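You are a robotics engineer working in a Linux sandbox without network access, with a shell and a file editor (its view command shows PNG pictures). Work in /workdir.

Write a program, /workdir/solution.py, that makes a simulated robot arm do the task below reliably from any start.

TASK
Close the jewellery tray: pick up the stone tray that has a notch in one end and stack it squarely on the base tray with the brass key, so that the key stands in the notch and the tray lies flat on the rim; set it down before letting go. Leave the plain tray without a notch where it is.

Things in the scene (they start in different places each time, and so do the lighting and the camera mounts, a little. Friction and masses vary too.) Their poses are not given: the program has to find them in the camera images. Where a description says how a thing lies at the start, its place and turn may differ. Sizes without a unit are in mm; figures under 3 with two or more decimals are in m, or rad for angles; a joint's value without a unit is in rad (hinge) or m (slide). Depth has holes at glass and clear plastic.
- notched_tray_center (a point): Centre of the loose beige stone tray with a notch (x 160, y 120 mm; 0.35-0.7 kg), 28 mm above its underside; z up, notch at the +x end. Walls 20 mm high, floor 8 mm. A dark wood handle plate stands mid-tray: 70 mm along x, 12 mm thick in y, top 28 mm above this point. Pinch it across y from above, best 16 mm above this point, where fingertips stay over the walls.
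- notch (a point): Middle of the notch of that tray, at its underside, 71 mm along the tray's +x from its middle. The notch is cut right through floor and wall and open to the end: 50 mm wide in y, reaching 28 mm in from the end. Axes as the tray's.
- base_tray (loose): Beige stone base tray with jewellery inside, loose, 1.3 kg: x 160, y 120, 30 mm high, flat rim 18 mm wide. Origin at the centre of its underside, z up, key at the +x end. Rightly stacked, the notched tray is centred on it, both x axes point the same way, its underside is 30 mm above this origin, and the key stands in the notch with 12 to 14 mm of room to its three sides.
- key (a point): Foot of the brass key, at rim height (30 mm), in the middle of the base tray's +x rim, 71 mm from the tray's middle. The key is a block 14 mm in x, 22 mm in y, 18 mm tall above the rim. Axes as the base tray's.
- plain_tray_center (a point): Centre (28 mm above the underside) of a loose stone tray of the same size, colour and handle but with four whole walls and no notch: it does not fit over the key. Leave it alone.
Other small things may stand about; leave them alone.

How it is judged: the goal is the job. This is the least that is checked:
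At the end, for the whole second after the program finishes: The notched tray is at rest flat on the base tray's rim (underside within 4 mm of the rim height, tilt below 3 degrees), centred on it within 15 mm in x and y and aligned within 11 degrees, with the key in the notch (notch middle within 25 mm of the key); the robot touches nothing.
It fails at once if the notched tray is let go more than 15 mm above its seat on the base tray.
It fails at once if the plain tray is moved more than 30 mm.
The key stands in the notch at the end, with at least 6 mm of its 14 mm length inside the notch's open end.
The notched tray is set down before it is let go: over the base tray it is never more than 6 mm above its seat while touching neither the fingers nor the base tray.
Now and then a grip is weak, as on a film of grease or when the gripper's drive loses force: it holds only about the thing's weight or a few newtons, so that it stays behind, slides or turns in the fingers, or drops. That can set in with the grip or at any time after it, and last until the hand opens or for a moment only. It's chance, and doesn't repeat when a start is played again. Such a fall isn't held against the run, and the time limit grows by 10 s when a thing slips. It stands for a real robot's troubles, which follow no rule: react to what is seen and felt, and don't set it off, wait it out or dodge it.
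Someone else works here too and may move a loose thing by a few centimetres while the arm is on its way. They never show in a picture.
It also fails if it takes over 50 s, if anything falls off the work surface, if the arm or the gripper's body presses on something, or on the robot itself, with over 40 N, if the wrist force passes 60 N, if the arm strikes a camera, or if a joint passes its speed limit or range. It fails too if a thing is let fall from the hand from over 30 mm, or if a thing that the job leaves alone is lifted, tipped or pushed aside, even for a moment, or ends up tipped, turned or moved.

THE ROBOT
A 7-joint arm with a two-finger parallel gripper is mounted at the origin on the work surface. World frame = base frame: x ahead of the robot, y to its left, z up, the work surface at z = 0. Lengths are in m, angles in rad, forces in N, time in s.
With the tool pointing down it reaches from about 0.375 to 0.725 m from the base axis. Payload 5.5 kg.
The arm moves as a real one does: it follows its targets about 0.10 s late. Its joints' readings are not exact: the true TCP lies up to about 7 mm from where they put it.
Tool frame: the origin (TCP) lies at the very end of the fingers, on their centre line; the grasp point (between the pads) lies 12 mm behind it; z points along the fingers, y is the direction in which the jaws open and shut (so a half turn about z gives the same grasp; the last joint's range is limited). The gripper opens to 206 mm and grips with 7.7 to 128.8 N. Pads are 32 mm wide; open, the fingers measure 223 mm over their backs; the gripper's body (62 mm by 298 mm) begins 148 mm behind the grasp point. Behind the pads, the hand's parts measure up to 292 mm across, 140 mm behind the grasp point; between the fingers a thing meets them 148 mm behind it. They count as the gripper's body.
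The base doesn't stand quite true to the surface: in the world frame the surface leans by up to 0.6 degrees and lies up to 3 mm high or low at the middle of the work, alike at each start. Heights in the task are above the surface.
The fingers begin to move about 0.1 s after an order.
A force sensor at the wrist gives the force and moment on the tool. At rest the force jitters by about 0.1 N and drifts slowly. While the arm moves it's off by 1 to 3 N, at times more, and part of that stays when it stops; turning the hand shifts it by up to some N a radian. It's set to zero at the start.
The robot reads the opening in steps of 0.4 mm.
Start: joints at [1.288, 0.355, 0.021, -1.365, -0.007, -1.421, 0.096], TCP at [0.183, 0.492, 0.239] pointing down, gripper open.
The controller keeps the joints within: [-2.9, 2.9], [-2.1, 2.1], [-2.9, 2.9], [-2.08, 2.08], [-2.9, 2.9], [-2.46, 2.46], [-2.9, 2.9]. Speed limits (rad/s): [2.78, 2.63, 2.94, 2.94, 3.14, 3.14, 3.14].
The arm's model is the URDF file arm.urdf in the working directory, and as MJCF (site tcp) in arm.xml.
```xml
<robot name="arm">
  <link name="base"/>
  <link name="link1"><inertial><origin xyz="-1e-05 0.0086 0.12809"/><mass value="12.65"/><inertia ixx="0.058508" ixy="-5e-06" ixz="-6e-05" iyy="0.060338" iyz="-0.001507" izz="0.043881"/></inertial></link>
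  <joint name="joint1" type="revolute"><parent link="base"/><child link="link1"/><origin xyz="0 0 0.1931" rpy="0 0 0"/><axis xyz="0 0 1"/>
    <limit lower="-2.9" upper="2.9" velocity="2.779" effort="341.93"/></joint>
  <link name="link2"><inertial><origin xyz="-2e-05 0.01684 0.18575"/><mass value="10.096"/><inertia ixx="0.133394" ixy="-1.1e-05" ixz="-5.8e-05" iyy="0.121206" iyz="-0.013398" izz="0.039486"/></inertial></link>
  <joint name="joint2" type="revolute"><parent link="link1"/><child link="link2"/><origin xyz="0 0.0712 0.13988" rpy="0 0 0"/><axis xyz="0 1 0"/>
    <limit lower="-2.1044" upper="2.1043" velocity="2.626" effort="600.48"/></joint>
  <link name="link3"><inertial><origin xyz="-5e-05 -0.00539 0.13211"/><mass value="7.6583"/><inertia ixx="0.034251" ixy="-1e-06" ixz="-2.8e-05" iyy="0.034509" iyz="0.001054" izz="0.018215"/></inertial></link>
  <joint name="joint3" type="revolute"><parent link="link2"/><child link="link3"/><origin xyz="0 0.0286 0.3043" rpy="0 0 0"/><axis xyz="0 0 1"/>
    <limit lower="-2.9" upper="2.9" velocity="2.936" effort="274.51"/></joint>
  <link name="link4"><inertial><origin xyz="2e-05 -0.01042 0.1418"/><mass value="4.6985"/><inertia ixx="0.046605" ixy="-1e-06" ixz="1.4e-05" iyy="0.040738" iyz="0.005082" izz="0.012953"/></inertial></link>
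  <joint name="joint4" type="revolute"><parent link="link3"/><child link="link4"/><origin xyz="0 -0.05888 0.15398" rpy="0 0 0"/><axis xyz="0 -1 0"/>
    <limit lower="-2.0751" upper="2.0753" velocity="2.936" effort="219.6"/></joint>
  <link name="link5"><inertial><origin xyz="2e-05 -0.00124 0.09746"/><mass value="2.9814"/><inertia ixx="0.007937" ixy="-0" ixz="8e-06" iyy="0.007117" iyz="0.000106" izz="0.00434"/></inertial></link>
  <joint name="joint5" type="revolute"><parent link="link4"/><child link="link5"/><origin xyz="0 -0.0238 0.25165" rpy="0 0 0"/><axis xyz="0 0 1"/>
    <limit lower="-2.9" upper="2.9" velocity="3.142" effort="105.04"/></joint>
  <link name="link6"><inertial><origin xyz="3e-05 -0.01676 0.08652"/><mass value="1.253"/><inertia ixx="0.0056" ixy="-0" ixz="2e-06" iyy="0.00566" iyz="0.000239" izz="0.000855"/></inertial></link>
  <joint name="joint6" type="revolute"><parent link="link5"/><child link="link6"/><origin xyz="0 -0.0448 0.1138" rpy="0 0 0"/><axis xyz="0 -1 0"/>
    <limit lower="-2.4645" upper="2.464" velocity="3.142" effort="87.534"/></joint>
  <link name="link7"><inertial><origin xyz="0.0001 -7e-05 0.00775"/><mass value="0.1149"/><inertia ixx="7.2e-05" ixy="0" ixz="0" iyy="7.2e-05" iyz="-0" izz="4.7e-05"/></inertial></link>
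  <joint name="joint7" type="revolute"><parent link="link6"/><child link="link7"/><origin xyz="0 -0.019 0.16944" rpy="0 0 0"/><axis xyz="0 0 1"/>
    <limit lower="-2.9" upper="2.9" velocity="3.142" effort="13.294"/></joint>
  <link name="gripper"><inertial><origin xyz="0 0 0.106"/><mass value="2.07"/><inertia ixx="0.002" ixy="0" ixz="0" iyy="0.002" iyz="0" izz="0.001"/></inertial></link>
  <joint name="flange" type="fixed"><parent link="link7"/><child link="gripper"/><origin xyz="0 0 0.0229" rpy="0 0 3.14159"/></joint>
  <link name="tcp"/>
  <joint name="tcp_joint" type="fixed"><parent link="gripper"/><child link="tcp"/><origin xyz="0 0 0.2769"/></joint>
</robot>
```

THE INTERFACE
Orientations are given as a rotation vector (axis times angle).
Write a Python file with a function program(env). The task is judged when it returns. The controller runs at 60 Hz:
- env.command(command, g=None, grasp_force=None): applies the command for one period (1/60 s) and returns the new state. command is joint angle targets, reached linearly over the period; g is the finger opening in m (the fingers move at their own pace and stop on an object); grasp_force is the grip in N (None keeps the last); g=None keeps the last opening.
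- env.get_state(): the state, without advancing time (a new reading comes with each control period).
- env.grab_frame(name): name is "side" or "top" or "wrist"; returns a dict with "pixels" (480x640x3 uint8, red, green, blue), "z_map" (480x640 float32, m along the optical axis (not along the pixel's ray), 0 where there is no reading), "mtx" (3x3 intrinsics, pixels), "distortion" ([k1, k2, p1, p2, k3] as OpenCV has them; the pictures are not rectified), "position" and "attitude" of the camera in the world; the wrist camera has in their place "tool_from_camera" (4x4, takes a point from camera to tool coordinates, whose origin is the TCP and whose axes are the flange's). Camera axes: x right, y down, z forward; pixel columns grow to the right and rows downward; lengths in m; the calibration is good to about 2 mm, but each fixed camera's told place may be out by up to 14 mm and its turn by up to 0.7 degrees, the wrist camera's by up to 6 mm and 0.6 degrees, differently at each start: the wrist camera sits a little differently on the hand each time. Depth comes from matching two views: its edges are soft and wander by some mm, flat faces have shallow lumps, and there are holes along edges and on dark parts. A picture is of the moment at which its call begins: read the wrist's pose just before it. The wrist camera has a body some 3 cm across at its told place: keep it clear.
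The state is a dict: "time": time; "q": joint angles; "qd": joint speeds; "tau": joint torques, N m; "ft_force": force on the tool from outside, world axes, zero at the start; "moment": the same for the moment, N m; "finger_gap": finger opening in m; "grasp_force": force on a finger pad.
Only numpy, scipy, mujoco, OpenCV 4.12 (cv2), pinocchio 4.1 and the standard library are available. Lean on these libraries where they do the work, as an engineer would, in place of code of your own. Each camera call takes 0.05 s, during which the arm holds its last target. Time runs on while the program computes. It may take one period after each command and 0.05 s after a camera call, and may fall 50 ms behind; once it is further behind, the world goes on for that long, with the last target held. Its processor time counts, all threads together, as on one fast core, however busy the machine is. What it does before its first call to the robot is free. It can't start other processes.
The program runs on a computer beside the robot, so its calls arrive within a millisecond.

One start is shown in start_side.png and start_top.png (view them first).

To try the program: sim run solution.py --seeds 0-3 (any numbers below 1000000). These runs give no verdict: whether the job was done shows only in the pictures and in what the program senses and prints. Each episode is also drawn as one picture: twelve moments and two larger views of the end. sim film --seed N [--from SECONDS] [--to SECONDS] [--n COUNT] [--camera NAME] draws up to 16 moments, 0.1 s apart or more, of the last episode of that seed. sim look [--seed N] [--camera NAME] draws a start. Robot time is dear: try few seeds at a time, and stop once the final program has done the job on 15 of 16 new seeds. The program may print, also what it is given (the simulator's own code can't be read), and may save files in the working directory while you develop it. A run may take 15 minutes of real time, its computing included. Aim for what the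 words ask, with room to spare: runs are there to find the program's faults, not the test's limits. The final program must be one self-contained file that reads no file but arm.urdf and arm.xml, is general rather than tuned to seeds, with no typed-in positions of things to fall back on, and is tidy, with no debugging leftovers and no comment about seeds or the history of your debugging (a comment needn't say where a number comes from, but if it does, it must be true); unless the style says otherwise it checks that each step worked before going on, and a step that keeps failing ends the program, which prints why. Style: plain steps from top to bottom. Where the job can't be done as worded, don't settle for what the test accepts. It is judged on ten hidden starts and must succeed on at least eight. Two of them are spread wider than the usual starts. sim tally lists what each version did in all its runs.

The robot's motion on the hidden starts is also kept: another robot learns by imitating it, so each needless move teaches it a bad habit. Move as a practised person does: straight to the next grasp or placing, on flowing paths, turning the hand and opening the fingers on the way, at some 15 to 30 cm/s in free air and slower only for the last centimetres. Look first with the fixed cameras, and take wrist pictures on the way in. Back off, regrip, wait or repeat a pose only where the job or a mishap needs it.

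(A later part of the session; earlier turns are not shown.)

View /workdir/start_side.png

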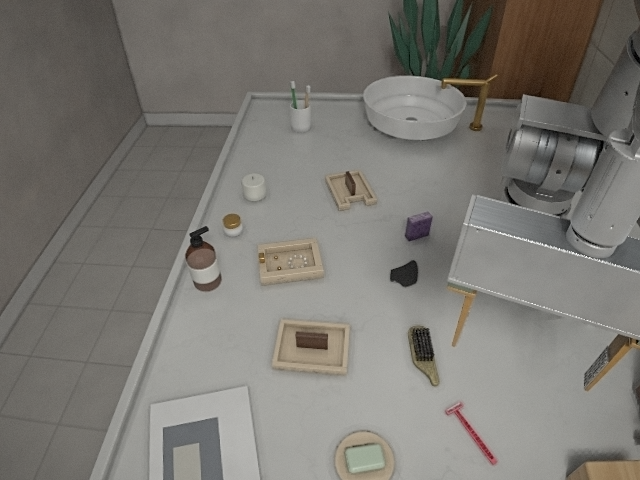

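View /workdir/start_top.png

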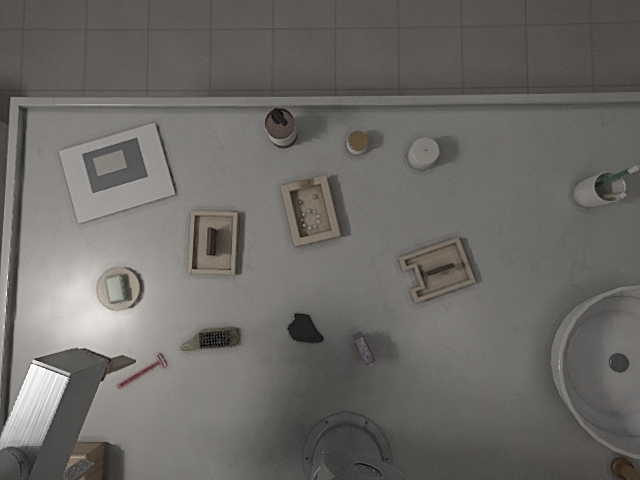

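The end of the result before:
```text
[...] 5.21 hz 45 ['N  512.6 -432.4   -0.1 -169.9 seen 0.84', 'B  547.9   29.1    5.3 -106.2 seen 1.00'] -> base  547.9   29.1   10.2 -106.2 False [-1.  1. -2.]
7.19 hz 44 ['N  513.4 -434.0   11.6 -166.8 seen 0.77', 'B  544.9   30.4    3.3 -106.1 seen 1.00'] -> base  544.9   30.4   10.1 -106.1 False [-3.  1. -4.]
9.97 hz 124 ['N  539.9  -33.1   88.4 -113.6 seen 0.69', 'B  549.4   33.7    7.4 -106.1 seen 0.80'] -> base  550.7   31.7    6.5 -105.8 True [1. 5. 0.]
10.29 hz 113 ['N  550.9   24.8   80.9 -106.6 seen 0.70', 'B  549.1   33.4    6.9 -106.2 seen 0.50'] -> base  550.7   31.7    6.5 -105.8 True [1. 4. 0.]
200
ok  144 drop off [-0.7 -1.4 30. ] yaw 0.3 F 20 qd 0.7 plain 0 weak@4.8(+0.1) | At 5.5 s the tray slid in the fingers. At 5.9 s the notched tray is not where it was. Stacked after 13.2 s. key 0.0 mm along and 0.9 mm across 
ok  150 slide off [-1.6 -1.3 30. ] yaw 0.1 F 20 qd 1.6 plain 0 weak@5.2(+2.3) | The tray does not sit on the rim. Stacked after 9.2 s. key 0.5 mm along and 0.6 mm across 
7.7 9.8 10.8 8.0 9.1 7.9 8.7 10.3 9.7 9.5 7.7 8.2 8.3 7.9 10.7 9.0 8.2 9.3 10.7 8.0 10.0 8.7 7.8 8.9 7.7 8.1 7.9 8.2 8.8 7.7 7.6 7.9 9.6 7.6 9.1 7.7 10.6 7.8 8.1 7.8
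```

```bash
cd /workdir; python3 -m pyflakes solution.py 2>&1 | head -3; awk 'length>115' solution.py; wc -l solution.py; sed -n '1,55p;262,375p' solution.py; sed -n '/^def set_down/,$p' solution.py
```

```text
920 solution.py
"""Stack the notched stone tray on the base tray, with the brass key in the notch.

The trays are found by fitting box models to the depth pictures: first from the top
camera, then from the wrist and side cameras while the arm is on its way.
Poses are 4x4 matrices. A tray's origin is the middle of its underside. The "hand" is
the tool frame turned over, so that its z points up when the fingers point down.
"""
import itertools
from collections import deque

import cv2
import mujoco
import numpy as np
from scipy.spatial.transform import Rotation

cv2.setNumThreads(1)
inv, norm = np.linalg.inv, np.linalg.norm

PERIOD = 1 / 60
FLIP = np.diag([1.0, -1.0, -1.0, 1.0])      # tool frame <-> hand frame
UP = np.eye(6)[2]                           # in the coordinates of a route
PINCH_HEIGHT = 0.032        # fingertips above the tray's underside
RIM_HEIGHT = 0.030
OPENING = 0.055
HELD_GAP = 0.0105           # fingers closer than this have lost the 12 mm handle
GRIP_FORCE = 22.0
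FREE_SPEED = 0.28
CARRY_SPEED = 0.22
TURN_SPEED = 1.4
JOINT_SPEED = 1.9
INNER_RADIUS = 0.42         # paths bend outward to stay this far from the robot's axis
LOOK_INTERVAL = 0.45
CELL = 0.004                # cell of the height maps
ATTEMPTS = 4

# Boxes (x0, x1, y0, y1, height) in mm, standing on the tray's underside.
HANDLE = (-35, 35, -6, 6, 56)
THREE_WALLS = [(-80, 80, -60, -50, 20), (-80, 80, 50, 60, 20), (-80, -70, -60, 60, 20)]
PLAIN_BOXES = THREE_WALLS + [HANDLE, (70, 80, -60, 60, 20), (-80, 80, -60, 60, 8)]
NOTCHED_BOXES = THREE_WALLS + [
    HANDLE, (-80, 52, -60, 60, 8), (42, 52, -35, 35, 20),
    (0, 80, 25, 60, 8), (42, 80, 25, 35, 20), (70, 80, 25, 60, 20),
    (0, 80, -60, -25, 8), (42, 80, -35, -25, 20), (70, 80, -60, -25, 20)]
BASE_BOXES = [
    (-80, 80, -60, -42, 30), (-80, 80, 42, 60, 30), (-80, -62, -60, 60, 30),
    (62, 80, -60, 60, 30), (-80, 80, -60, 60, 8), (64, 78, -11, 11, 48)]


class Mishap(Exception):
    """A step did not work, but picking the tray up anew may mend it."""


class Stuck(Exception):
    """The job cannot go on."""

    return np.array([z.mean() if len(z) else np.nan for z in ends])


# ---------------------------------------------------------------- arm

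class Arm:
    """Cartesian motion. A lead point runs along a route of (coordinates, speed); the hand
    follows the lead's running mean, which rounds starts, corners and changes of plan."""
    WINDOW = np.hanning(28)[1:-1]

    def __init__(self, env):
        self.env = env
        self.model = mujoco.MjModel.from_xml_path("arm.xml")
        self.data = mujoco.MjData(self.model)
        limits = self.model.jnt_range[:, 1]
        self.hard_limits = limits - 0.015
        self.soft_limits = limits - (0.15, 0.15, 0.15, 0.04, 0.15, 0.15, 0.12)
        self.state = env.get_state()
        self.q = np.array(self.state["q"])
        self.opening = None
        self.lead = coordinates(self.hand(), self.q[0] - self.q[6])
        self.owed_ticks = 0
        self.stop_at(self.lead)

    def forward(self, q):
        self.data.qpos[:] = q
        mujoco.mj_kinematics(self.model, self.data)
        T = np.eye(4)
        T[:3, :3], T[:3, 3] = self.data.site("tcp").xmat.reshape(3, 3), self.data.site("tcp").xpos
        return T @ FLIP

    def inverse(self, goal, q):
        """Joints for a hand pose. The elbow stays upright unless a joint nears its limit."""
        J = np.zeros((6, 7))
        task = np.array([1, 1, 1, 0.3, 0.3, 0.3])
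        for _ in range(2):
            T = self.forward(q)
            mujoco.mj_comPos(self.model, self.data)
            mujoco.mj_jacSite(self.model, self.data, J[:3], J[3:], self.model.site("tcp").id)
            error = np.r_[goal[:3, 3] - T[:3, 3], Rotation.from_matrix(goal[:3, :3] @ T[:3, :3].T).as_rotvec()]
            excess = q - np.clip(q, -self.soft_limits, self.soft_limits)
            spring = (0.02 + 0.4 * np.eye(7)[3]) * (excess != 0)
            A = np.vstack([J * task[:, None], np.diag(spring), 0.004 * np.eye(7)[2], 0.01 * np.eye(7)])
            b = np.r_[error * task, -spring * excess, -0.004 * q[2], np.zeros(7)]
            q = np.clip(q + np.linalg.lstsq(A, b, rcond=None)[0], -self.hard_limits, self.hard_limits)
        return q

    def hand(self):
        return self.forward(self.state["q"])

    def time(self):
        return self.state["time"]

    def push(self):
        """Upward force on the hand."""
        return self.state["ft_force"][2]

    def target(self):
        return np.average(self.trail, axis=0, weights=self.WINDOW)

    def speed(self):
        """Mean speed of the lead over the window."""
        return norm(np.diff(self.trail, axis=0)[:, :3], axis=1).mean() / PERIOD

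    def moving(self):
        return bool(self.route) or not np.array_equal(self.trail[0], self.lead)

    def stop_at(self, point):
        self.lead, self.route = point, []
        self.trail = deque([point] * len(self.WINDOW), len(self.WINDOW))

    def halt(self, recoil=0.0):
        """Stop where the hand is now, or by recoil above it."""
        self.stop_at(coordinates(self.hand(), self.lead[3]) + recoil * UP)
        self.step()

    def advance_lead(self):
        left = PERIOD
        while self.route and left > 0:
            point, speed = self.route[0]
            way = point - self.lead
            needed = max(norm(way[:3]) / speed, abs(way[3]) / TURN_SPEED, norm(way[4:]) / 0.6)
            if needed <= left:
                self.lead = self.route.pop(0)[0]
            else:
                self.lead = self.lead + way * left / needed
            left -= needed
        self.trail.append(self.lead)

    def step(self, ticks=1):
        ticks, self.owed_ticks = ticks + self.owed_ticks, 0
        for _ in range(ticks):
            self.advance_lead()
        target = self.target()
        change = self.inverse(pose(target[:3], target[3], target[4:]), self.q) - self.q
        self.q = self.q + change / max(1, abs(change).max() / (JOINT_SPEED * PERIOD * ticks))
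        self.state = self.env.command(self.q, self.opening, GRIP_FORCE)

    def wait_until(self, condition, timeout):
        end = self.time() + timeout
        while not condition() and self.time() < end:
            self.step()
        return condition()

    def picture(self, name):
        """A frame and the hand's pose in it. The target stands still for three periods during
        a picture; those are made up just before and after it so that the motion flows on."""
        if self.moving():
            self.step(3)
            self.owed_ticks = 1
        self.state = self.env.get_state()
        hand = self.hand()
        return self.env.grab_frame(name), hand

def set_down(arm, scene):
    """Lower the tray onto the rim and make sure that it sits there before it is let go."""
    for tries_left in (2, 1, 0):
        lower_to_contact(arm, scene)
        scene.look_in_hand()
        if scene.seated():
            return
        print("The tray does not sit on the rim.")
        if tries_left:
            move_over_seat(arm, scene)
    raise Stuck("the tray, still held, will not sit on the rim")


def open_fingers(arm, scene):
    scene.held = None
    arm.opening = OPENING
    if not arm.wait_until(lambda: arm.state["finger_gap"] > 0.025, 1.0):
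        raise Stuck("the fingers do not open")


def draw_up(arm, scene, place, height):
    """Take the fingers off the handle and go over a place, at a height above the table."""
    clear = coordinates(raised(arm.hand(), 0.03), arm.lead[3])
    over = np.r_[place, max(clear[2], scene.base[2, 3] + height), clear[3], 0, 0]
    arm.route = [(clear, 0.15), (over, 0.18)]
    arm.wait_until(lambda: not arm.moving(), 4.0)


def withdraw_and_check(arm, scene):
    """Draw up to where the wrist camera sees the notch. True if the tray is rightly stacked."""
    notch_behind = scene.tray[:3, 0] @ arm.hand()[:3, 0] < 0
    draw_up(arm, scene, scene.tray[:2, 3] + 0.035 * notch_behind * scene.tray[:2, 0], 0.14)
    key = scene.look_at_stack()
    if key is None or abs(key).max() > 0.008 or not scene.seated():
        print(f"At {arm.time():.1f} s the tray is not square on the rim with the key in its notch.")
        if key is not None:
            scene.trim = np.clip((inv(scene.base) @ scene.tray)[:2, 3] + key, -0.012, 0.012)
        return False
    print(f"Stacked after {arm.time():.1f} s. The key stands {1000 * key[0]:.1f} mm along and "
          f"{1000 * key[1]:.1f} mm across from the middle of the notch.")
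    return True


def find_tray_again(arm, scene):
    """After a mishap: open the fingers and look from here, then if need be from higher up."""
    at_handle = arm.state["finger_gap"] > HELD_GAP and (inv(scene.tray) @ arm.hand())[2, 3] < 0.055
    open_fingers(arm, scene)
    arm.wait_until(lambda: arm.state["finger_gap"] > OPENING - 0.01, 0.5)
    scene.on_table = not at_handle
    found = scene.look_at_tray()
    for height in (0.17, 0.23):
        if not found:
            draw_up(arm, scene, scene.tray[:2, 3] - 0.03 * arm.hand()[:2, 0], height)
            found = scene.find_fallen_tray()
    if not found:
        raise Stuck("the notched tray cannot be found")
    scene.on_table = tilt_of(scene.tray) < np.radians(3) and scene.tray[2, 3] < scene.base[2, 3] + 0.012


def close_jewellery_tray(arm, scene):
    scene.calibrate_wrist()
    scene.survey()
    scene.look_from_side()
    for _ in range(ATTEMPTS):
        try:
            reach_for_tray(arm, scene)
            grip_handle(arm, scene)
            carry_to_base(arm, scene)
            set_down(arm, scene)
            open_fingers(arm, scene)
        except Mishap as why:
            print(f"At {arm.time():.1f} s {why}.")
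            find_tray_again(arm, scene)
            if not scene.seated():
                continue
        if withdraw_and_check(arm, scene):
            return
        find_tray_again(arm, scene)
    raise Stuck(f"the tray is not stacked after {ATTEMPTS} attempts")


def program(env):
    arm = Arm(env)
    try:
        close_jewellery_tray(arm, Scene(arm))
    except Stuck as why:
        print(f"Stopped: {why}.")
```

```bash
cd /workdir; sim run solution.py --seeds 300-303 | grep -v "drawn\|printed:"; sim run solution.py --seeds 304-307 | grep -v "drawn\|printed:"
```

```text
seed 300: ran (10.71 s, 0.12 s of it while the program computed)
  peaks (forces smoothed over 0.04 s; joint_speed as a share of its limit): {'wrist_N': 9.66, 'joint_speed': 0.6}; upsets: ['notched_tray was moved 15 mm at 3.3 s']
    Stacked after 9.4 s. The key stands 1.0 mm along and -1.3 mm across from the middle of the notch.
seed 301: ran (12.64 s, 0.11 s of it while the program computed)
  peaks (forces smoothed over 0.04 s; joint_speed as a share of its limit): {'wrist_N': 9.67, 'joint_speed': 0.67}; upsets: ['notched_tray was moved 23 mm at 3.3 s']
    Stacked after 11.3 s. The key stands 0.1 mm along and 0.7 mm across from the middle of the notch.
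seed 302: ran (9.2 s, 0.15 s of it while the program computed)
  peaks (forces smoothed over 0.04 s; joint_speed as a share of its limit): {'wrist_N': 27.69, 'joint_speed': 0.35}; upsets: ['notched_tray was moved 35 mm at 1.0 s']
    Stacked after 7.8 s. The key stands -3.0 mm along and -0.6 mm across from the middle of the notch.
seed 303: ran (11.65 s, 0.23 s of it while the program computed)
  peaks (forces smoothed over 0.04 s; joint_speed as a share of its limit): {'wrist_N': 8.19, 'joint_speed': 0.47}
    Stacked after 10.3 s. The key stands -2.8 mm along and 0.3 mm across from the middle of the notch.
4 run
seed 304: ran (9.6 s, 0.13 s of it while the program computed)
  peaks (forces smoothed over 0.04 s; joint_speed as a share of its limit): {'wrist_N': 9.34, 'joint_speed': 0.36}
    Stacked after 8.2 s. The key stands -0.9 mm along and 0.6 mm across from the middle of the notch.
seed 305: ran (10.8 s, 0.15 s of it while the program computed)
  peaks (forces smoothed over 0.04 s; joint_speed as a share of its limit): {'wrist_N': 8.98, 'joint_speed': 0.33}; upsets: ['notched_tray was moved 32 mm at 2.8 s']
    Stacked after 9.4 s. The key stands -3.3 mm along and 1.5 mm across from the middle of the notch.
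seed 306: ran (11.41 s, 0.16 s of it while the program computed)
  peaks (forces smoothed over 0.04 s; joint_speed as a share of its limit): {'wrist_N': 9.33, 'joint_speed': 0.35}; upsets: ['notched_tray was moved 31 mm at 2.9 s']
    Stacked after 10.1 s. The key stands -1.7 mm along and -2.0 mm across from the middle of the notch.
seed 307: ran (11.81 s, 0.17 s of it while the program computed)
  peaks (forces smoothed over 0.04 s; joint_speed as a share of its limit): {'wrist_N': 8.45, 'joint_speed': 0.39}
    Stacked after 10.5 s. The key stands -0.8 mm along and 0.9 mm across from the middle of the notch.
4 run
```

```bash
cd /workdir; sim run solution.py --seeds 308-311 | grep -v "drawn\|printed:"; sim run solution.py --seeds 312-315 | grep -v "drawn\|printed:"
python3 - <<'E'
import cv2,glob,numpy as np
I=[cv2.resize(cv2.imread(sorted(glob.glob('pics/film_*_%d.png'%s))[-1])[735:995,170:430],None,fx=1.5,fy=1.5) for s in range(300,316)]
cv2.imwrite('dev/a.png',np.vstack([np.hstack(I[i:i+4]) for i in range(0,16,4)]))
import shutil;shutil.copy(sorted(glob.glob('pics/film_*_301.png'))[-1],'dev/b.png')
E
sim tally
```

View /workdir/dev/a.png

View /workdir/dev/b.png

```text
seed 308: ran (11.42 s, 0.14 s of it while the program computed)
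  peaks (forces smoothed over 0.04 s; joint_speed as a share of its limit): {'wrist_N': 14.7, 'joint_speed': 0.23}; upsets: ['notched_tray was moved 21 mm at 1.6 s']
    At 4.2 s the tray slipped out of the fingers.
    Stacked after 10.1 s. The key stands -3.4 mm along and 1.0 mm across from the middle of the notch.
seed 309: ran (9.78 s, 0.18 s of it while the program computed)
  peaks (forces smoothed over 0.04 s; joint_speed as a share of its limit): {'wrist_N': 15.79, 'joint_speed': 0.33}
    Stacked after 8.4 s. The key stands -1.4 mm along and -2.9 mm across from the middle of the notch.
seed 310: ran (8.93 s, 0.13 s of it while the program computed)
  peaks (forces smoothed over 0.04 s; joint_speed as a share of its limit): {'wrist_N': 9.06, 'joint_speed': 0.66}
    Stacked after 7.6 s. The key stands -2.9 mm along and -2.6 mm across from the middle of the notch.
seed 311: ran (9.54 s, 0.16 s of it while the program computed)
  peaks (forces smoothed over 0.04 s; joint_speed as a share of its limit): {'wrist_N': 9.26, 'joint_speed': 0.29}
    Stacked after 8.2 s. The key stands 1.9 mm along and 1.4 mm across from the middle of the notch.
4 run
seed 312: ran (10.92 s, 0.16 s of it while the program computed)
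  peaks (forces smoothed over 0.04 s; joint_speed as a share of its limit): {'wrist_N': 6.8, 'joint_speed': 0.71}; upsets: ['notched_tray was moved 31 mm at 2.9 s']
    Stacked after 9.6 s. The key stands 3.6 mm along and 2.1 mm across from the middle of the notch.
seed 313: ran (11.67 s, 0.17 s of it while the program computed)
  peaks (forces smoothed over 0.04 s; joint_speed as a share of its limit): {'wrist_N': 8.27, 'joint_speed': 0.46}; upsets: ['notched_tray was moved 16 mm at 3.2 s']
    Stacked after 10.3 s. The key stands -1.1 mm along and -1.8 mm across from the middle of the notch.
seed 314: ran (9.56 s, 0.14 s of it while the program computed)
  peaks (forces smoothed over 0.04 s; joint_speed as a share of its limit): {'wrist_N': 15.8, 'joint_speed': 0.26}; upsets: ['notched_tray was moved 18 mm at 1.7 s']
    Stacked after 8.2 s. The key stands -2.9 mm along and -0.9 mm across from the middle of the notch.
seed 315: ran (10.78 s, 0.17 s of it while the program computed)
  peaks (forces smoothed over 0.04 s; joint_speed as a share of its limit): {'wrist_N': 7.67, 'joint_speed': 0.49}
    Stacked after 9.4 s. The key stands -0.6 mm along and -2.3 mm across from the middle of the notch.
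4 run
version 1, dev/cap.py: 6 runs, on seeds 0-5; peak wrist force 0 N, highest fall 0 mm, largest shift of a thing to be left alone 0 mm
version 2, dev/try.py: 2 runs, on seeds 0,2; peak wrist force 78 N, highest fall 0 mm, largest shift of a thing to be left alone 0 mm
version 3, dev/try.py: 3 runs, on seeds 0-2; peak wrist force 51 N, highest fall 0 mm, largest shift of a thing to be left alone 0 mm
version 4, dev/try.py: 4 runs, on seeds 0,3-5; peak wrist force 16 N, highest fall 0 mm, largest shift of a thing to be left alone 0 mm
version 5, solution.py: 4 runs, on seeds 100-103; peak wrist force 35 N, highest fall 0 mm, largest shift of a thing to be left alone 0 mm
version 6, dev/try.py: 1 runs, on seeds 101; peak wrist force 35 N, highest fall 0 mm, largest shift of a thing to be left alone 0 mm
version 7, dev/try.py: 2 runs, on seeds 1,101; peak wrist force 45 N, highest fall 0 mm, largest shift of a thing to be left alone 0 mm
version 8, solution.py: 4 runs, on seeds 1,200-202; peak wrist force 10 N, highest fall 0 mm, largest shift of a thing to be left alone 0 mm
version 9, solution.py as it stands: 16 runs, on seeds 300-315; peak wrist force 28 N, highest fall 0 mm, largest shift of a thing to be left alone 0 mm
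```

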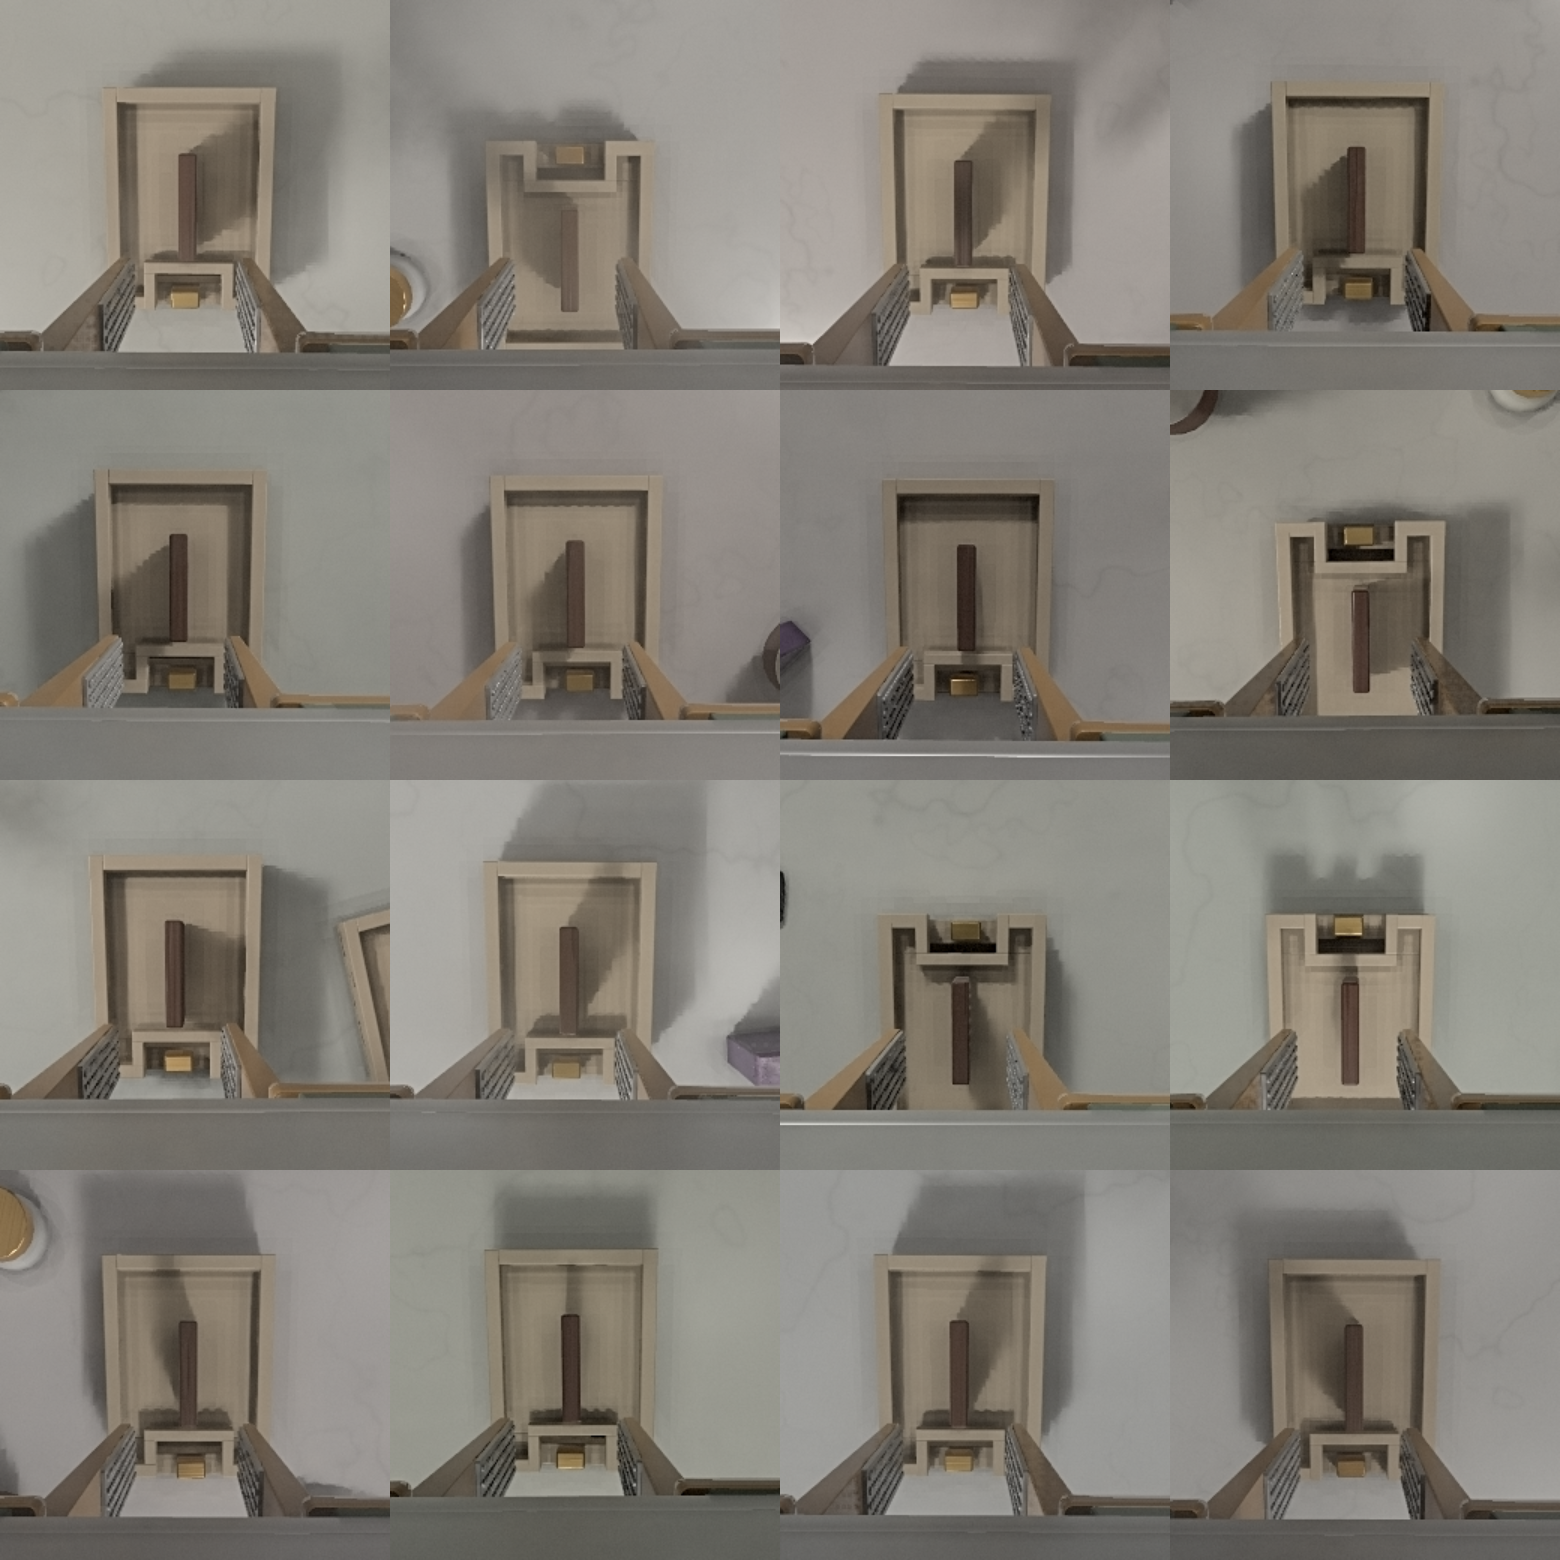

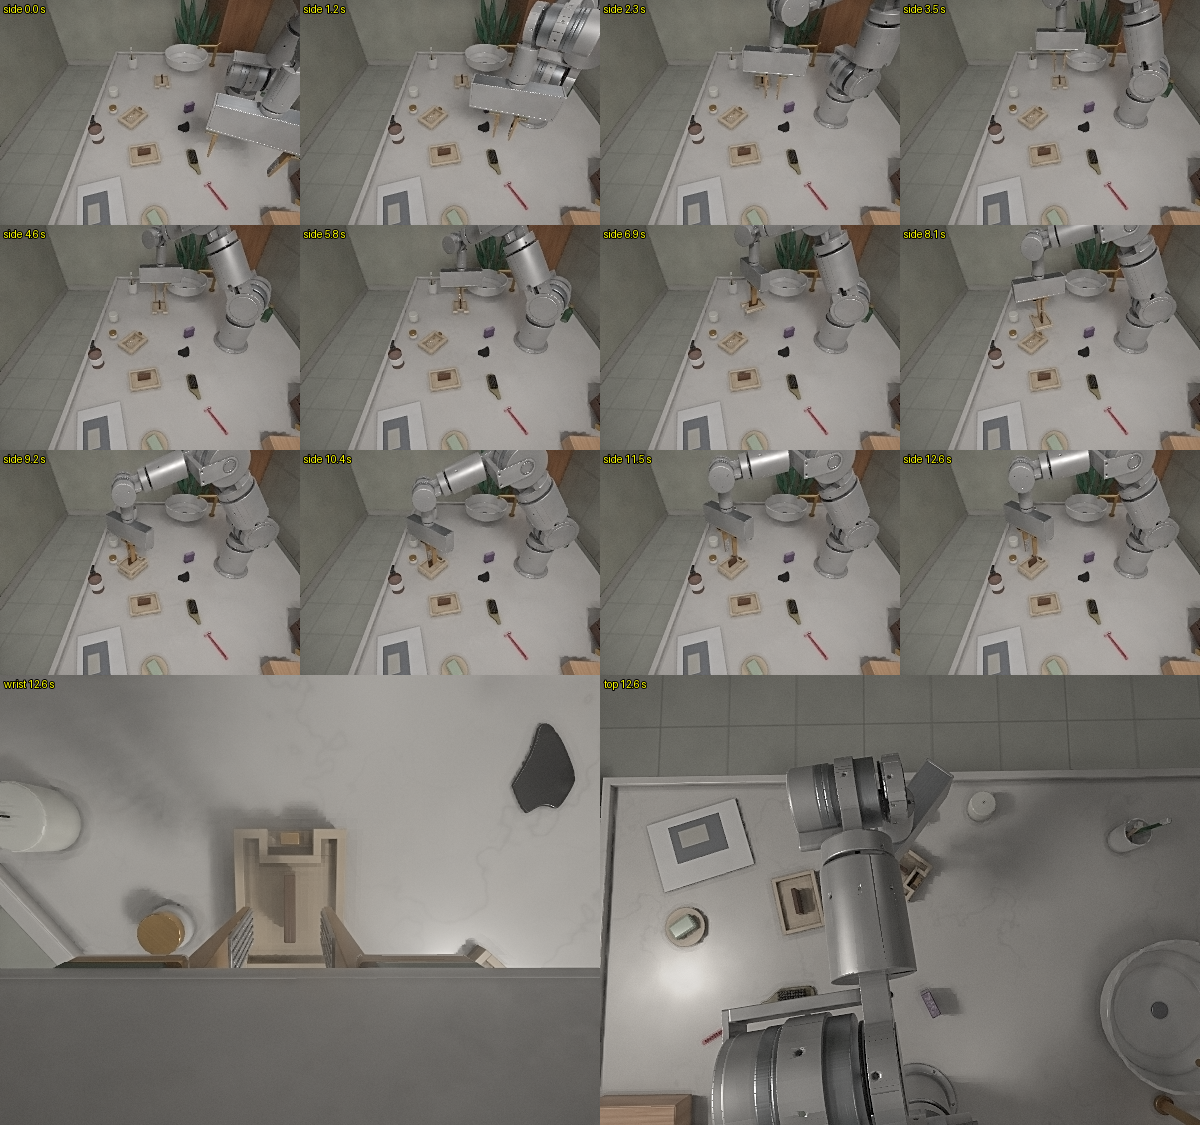

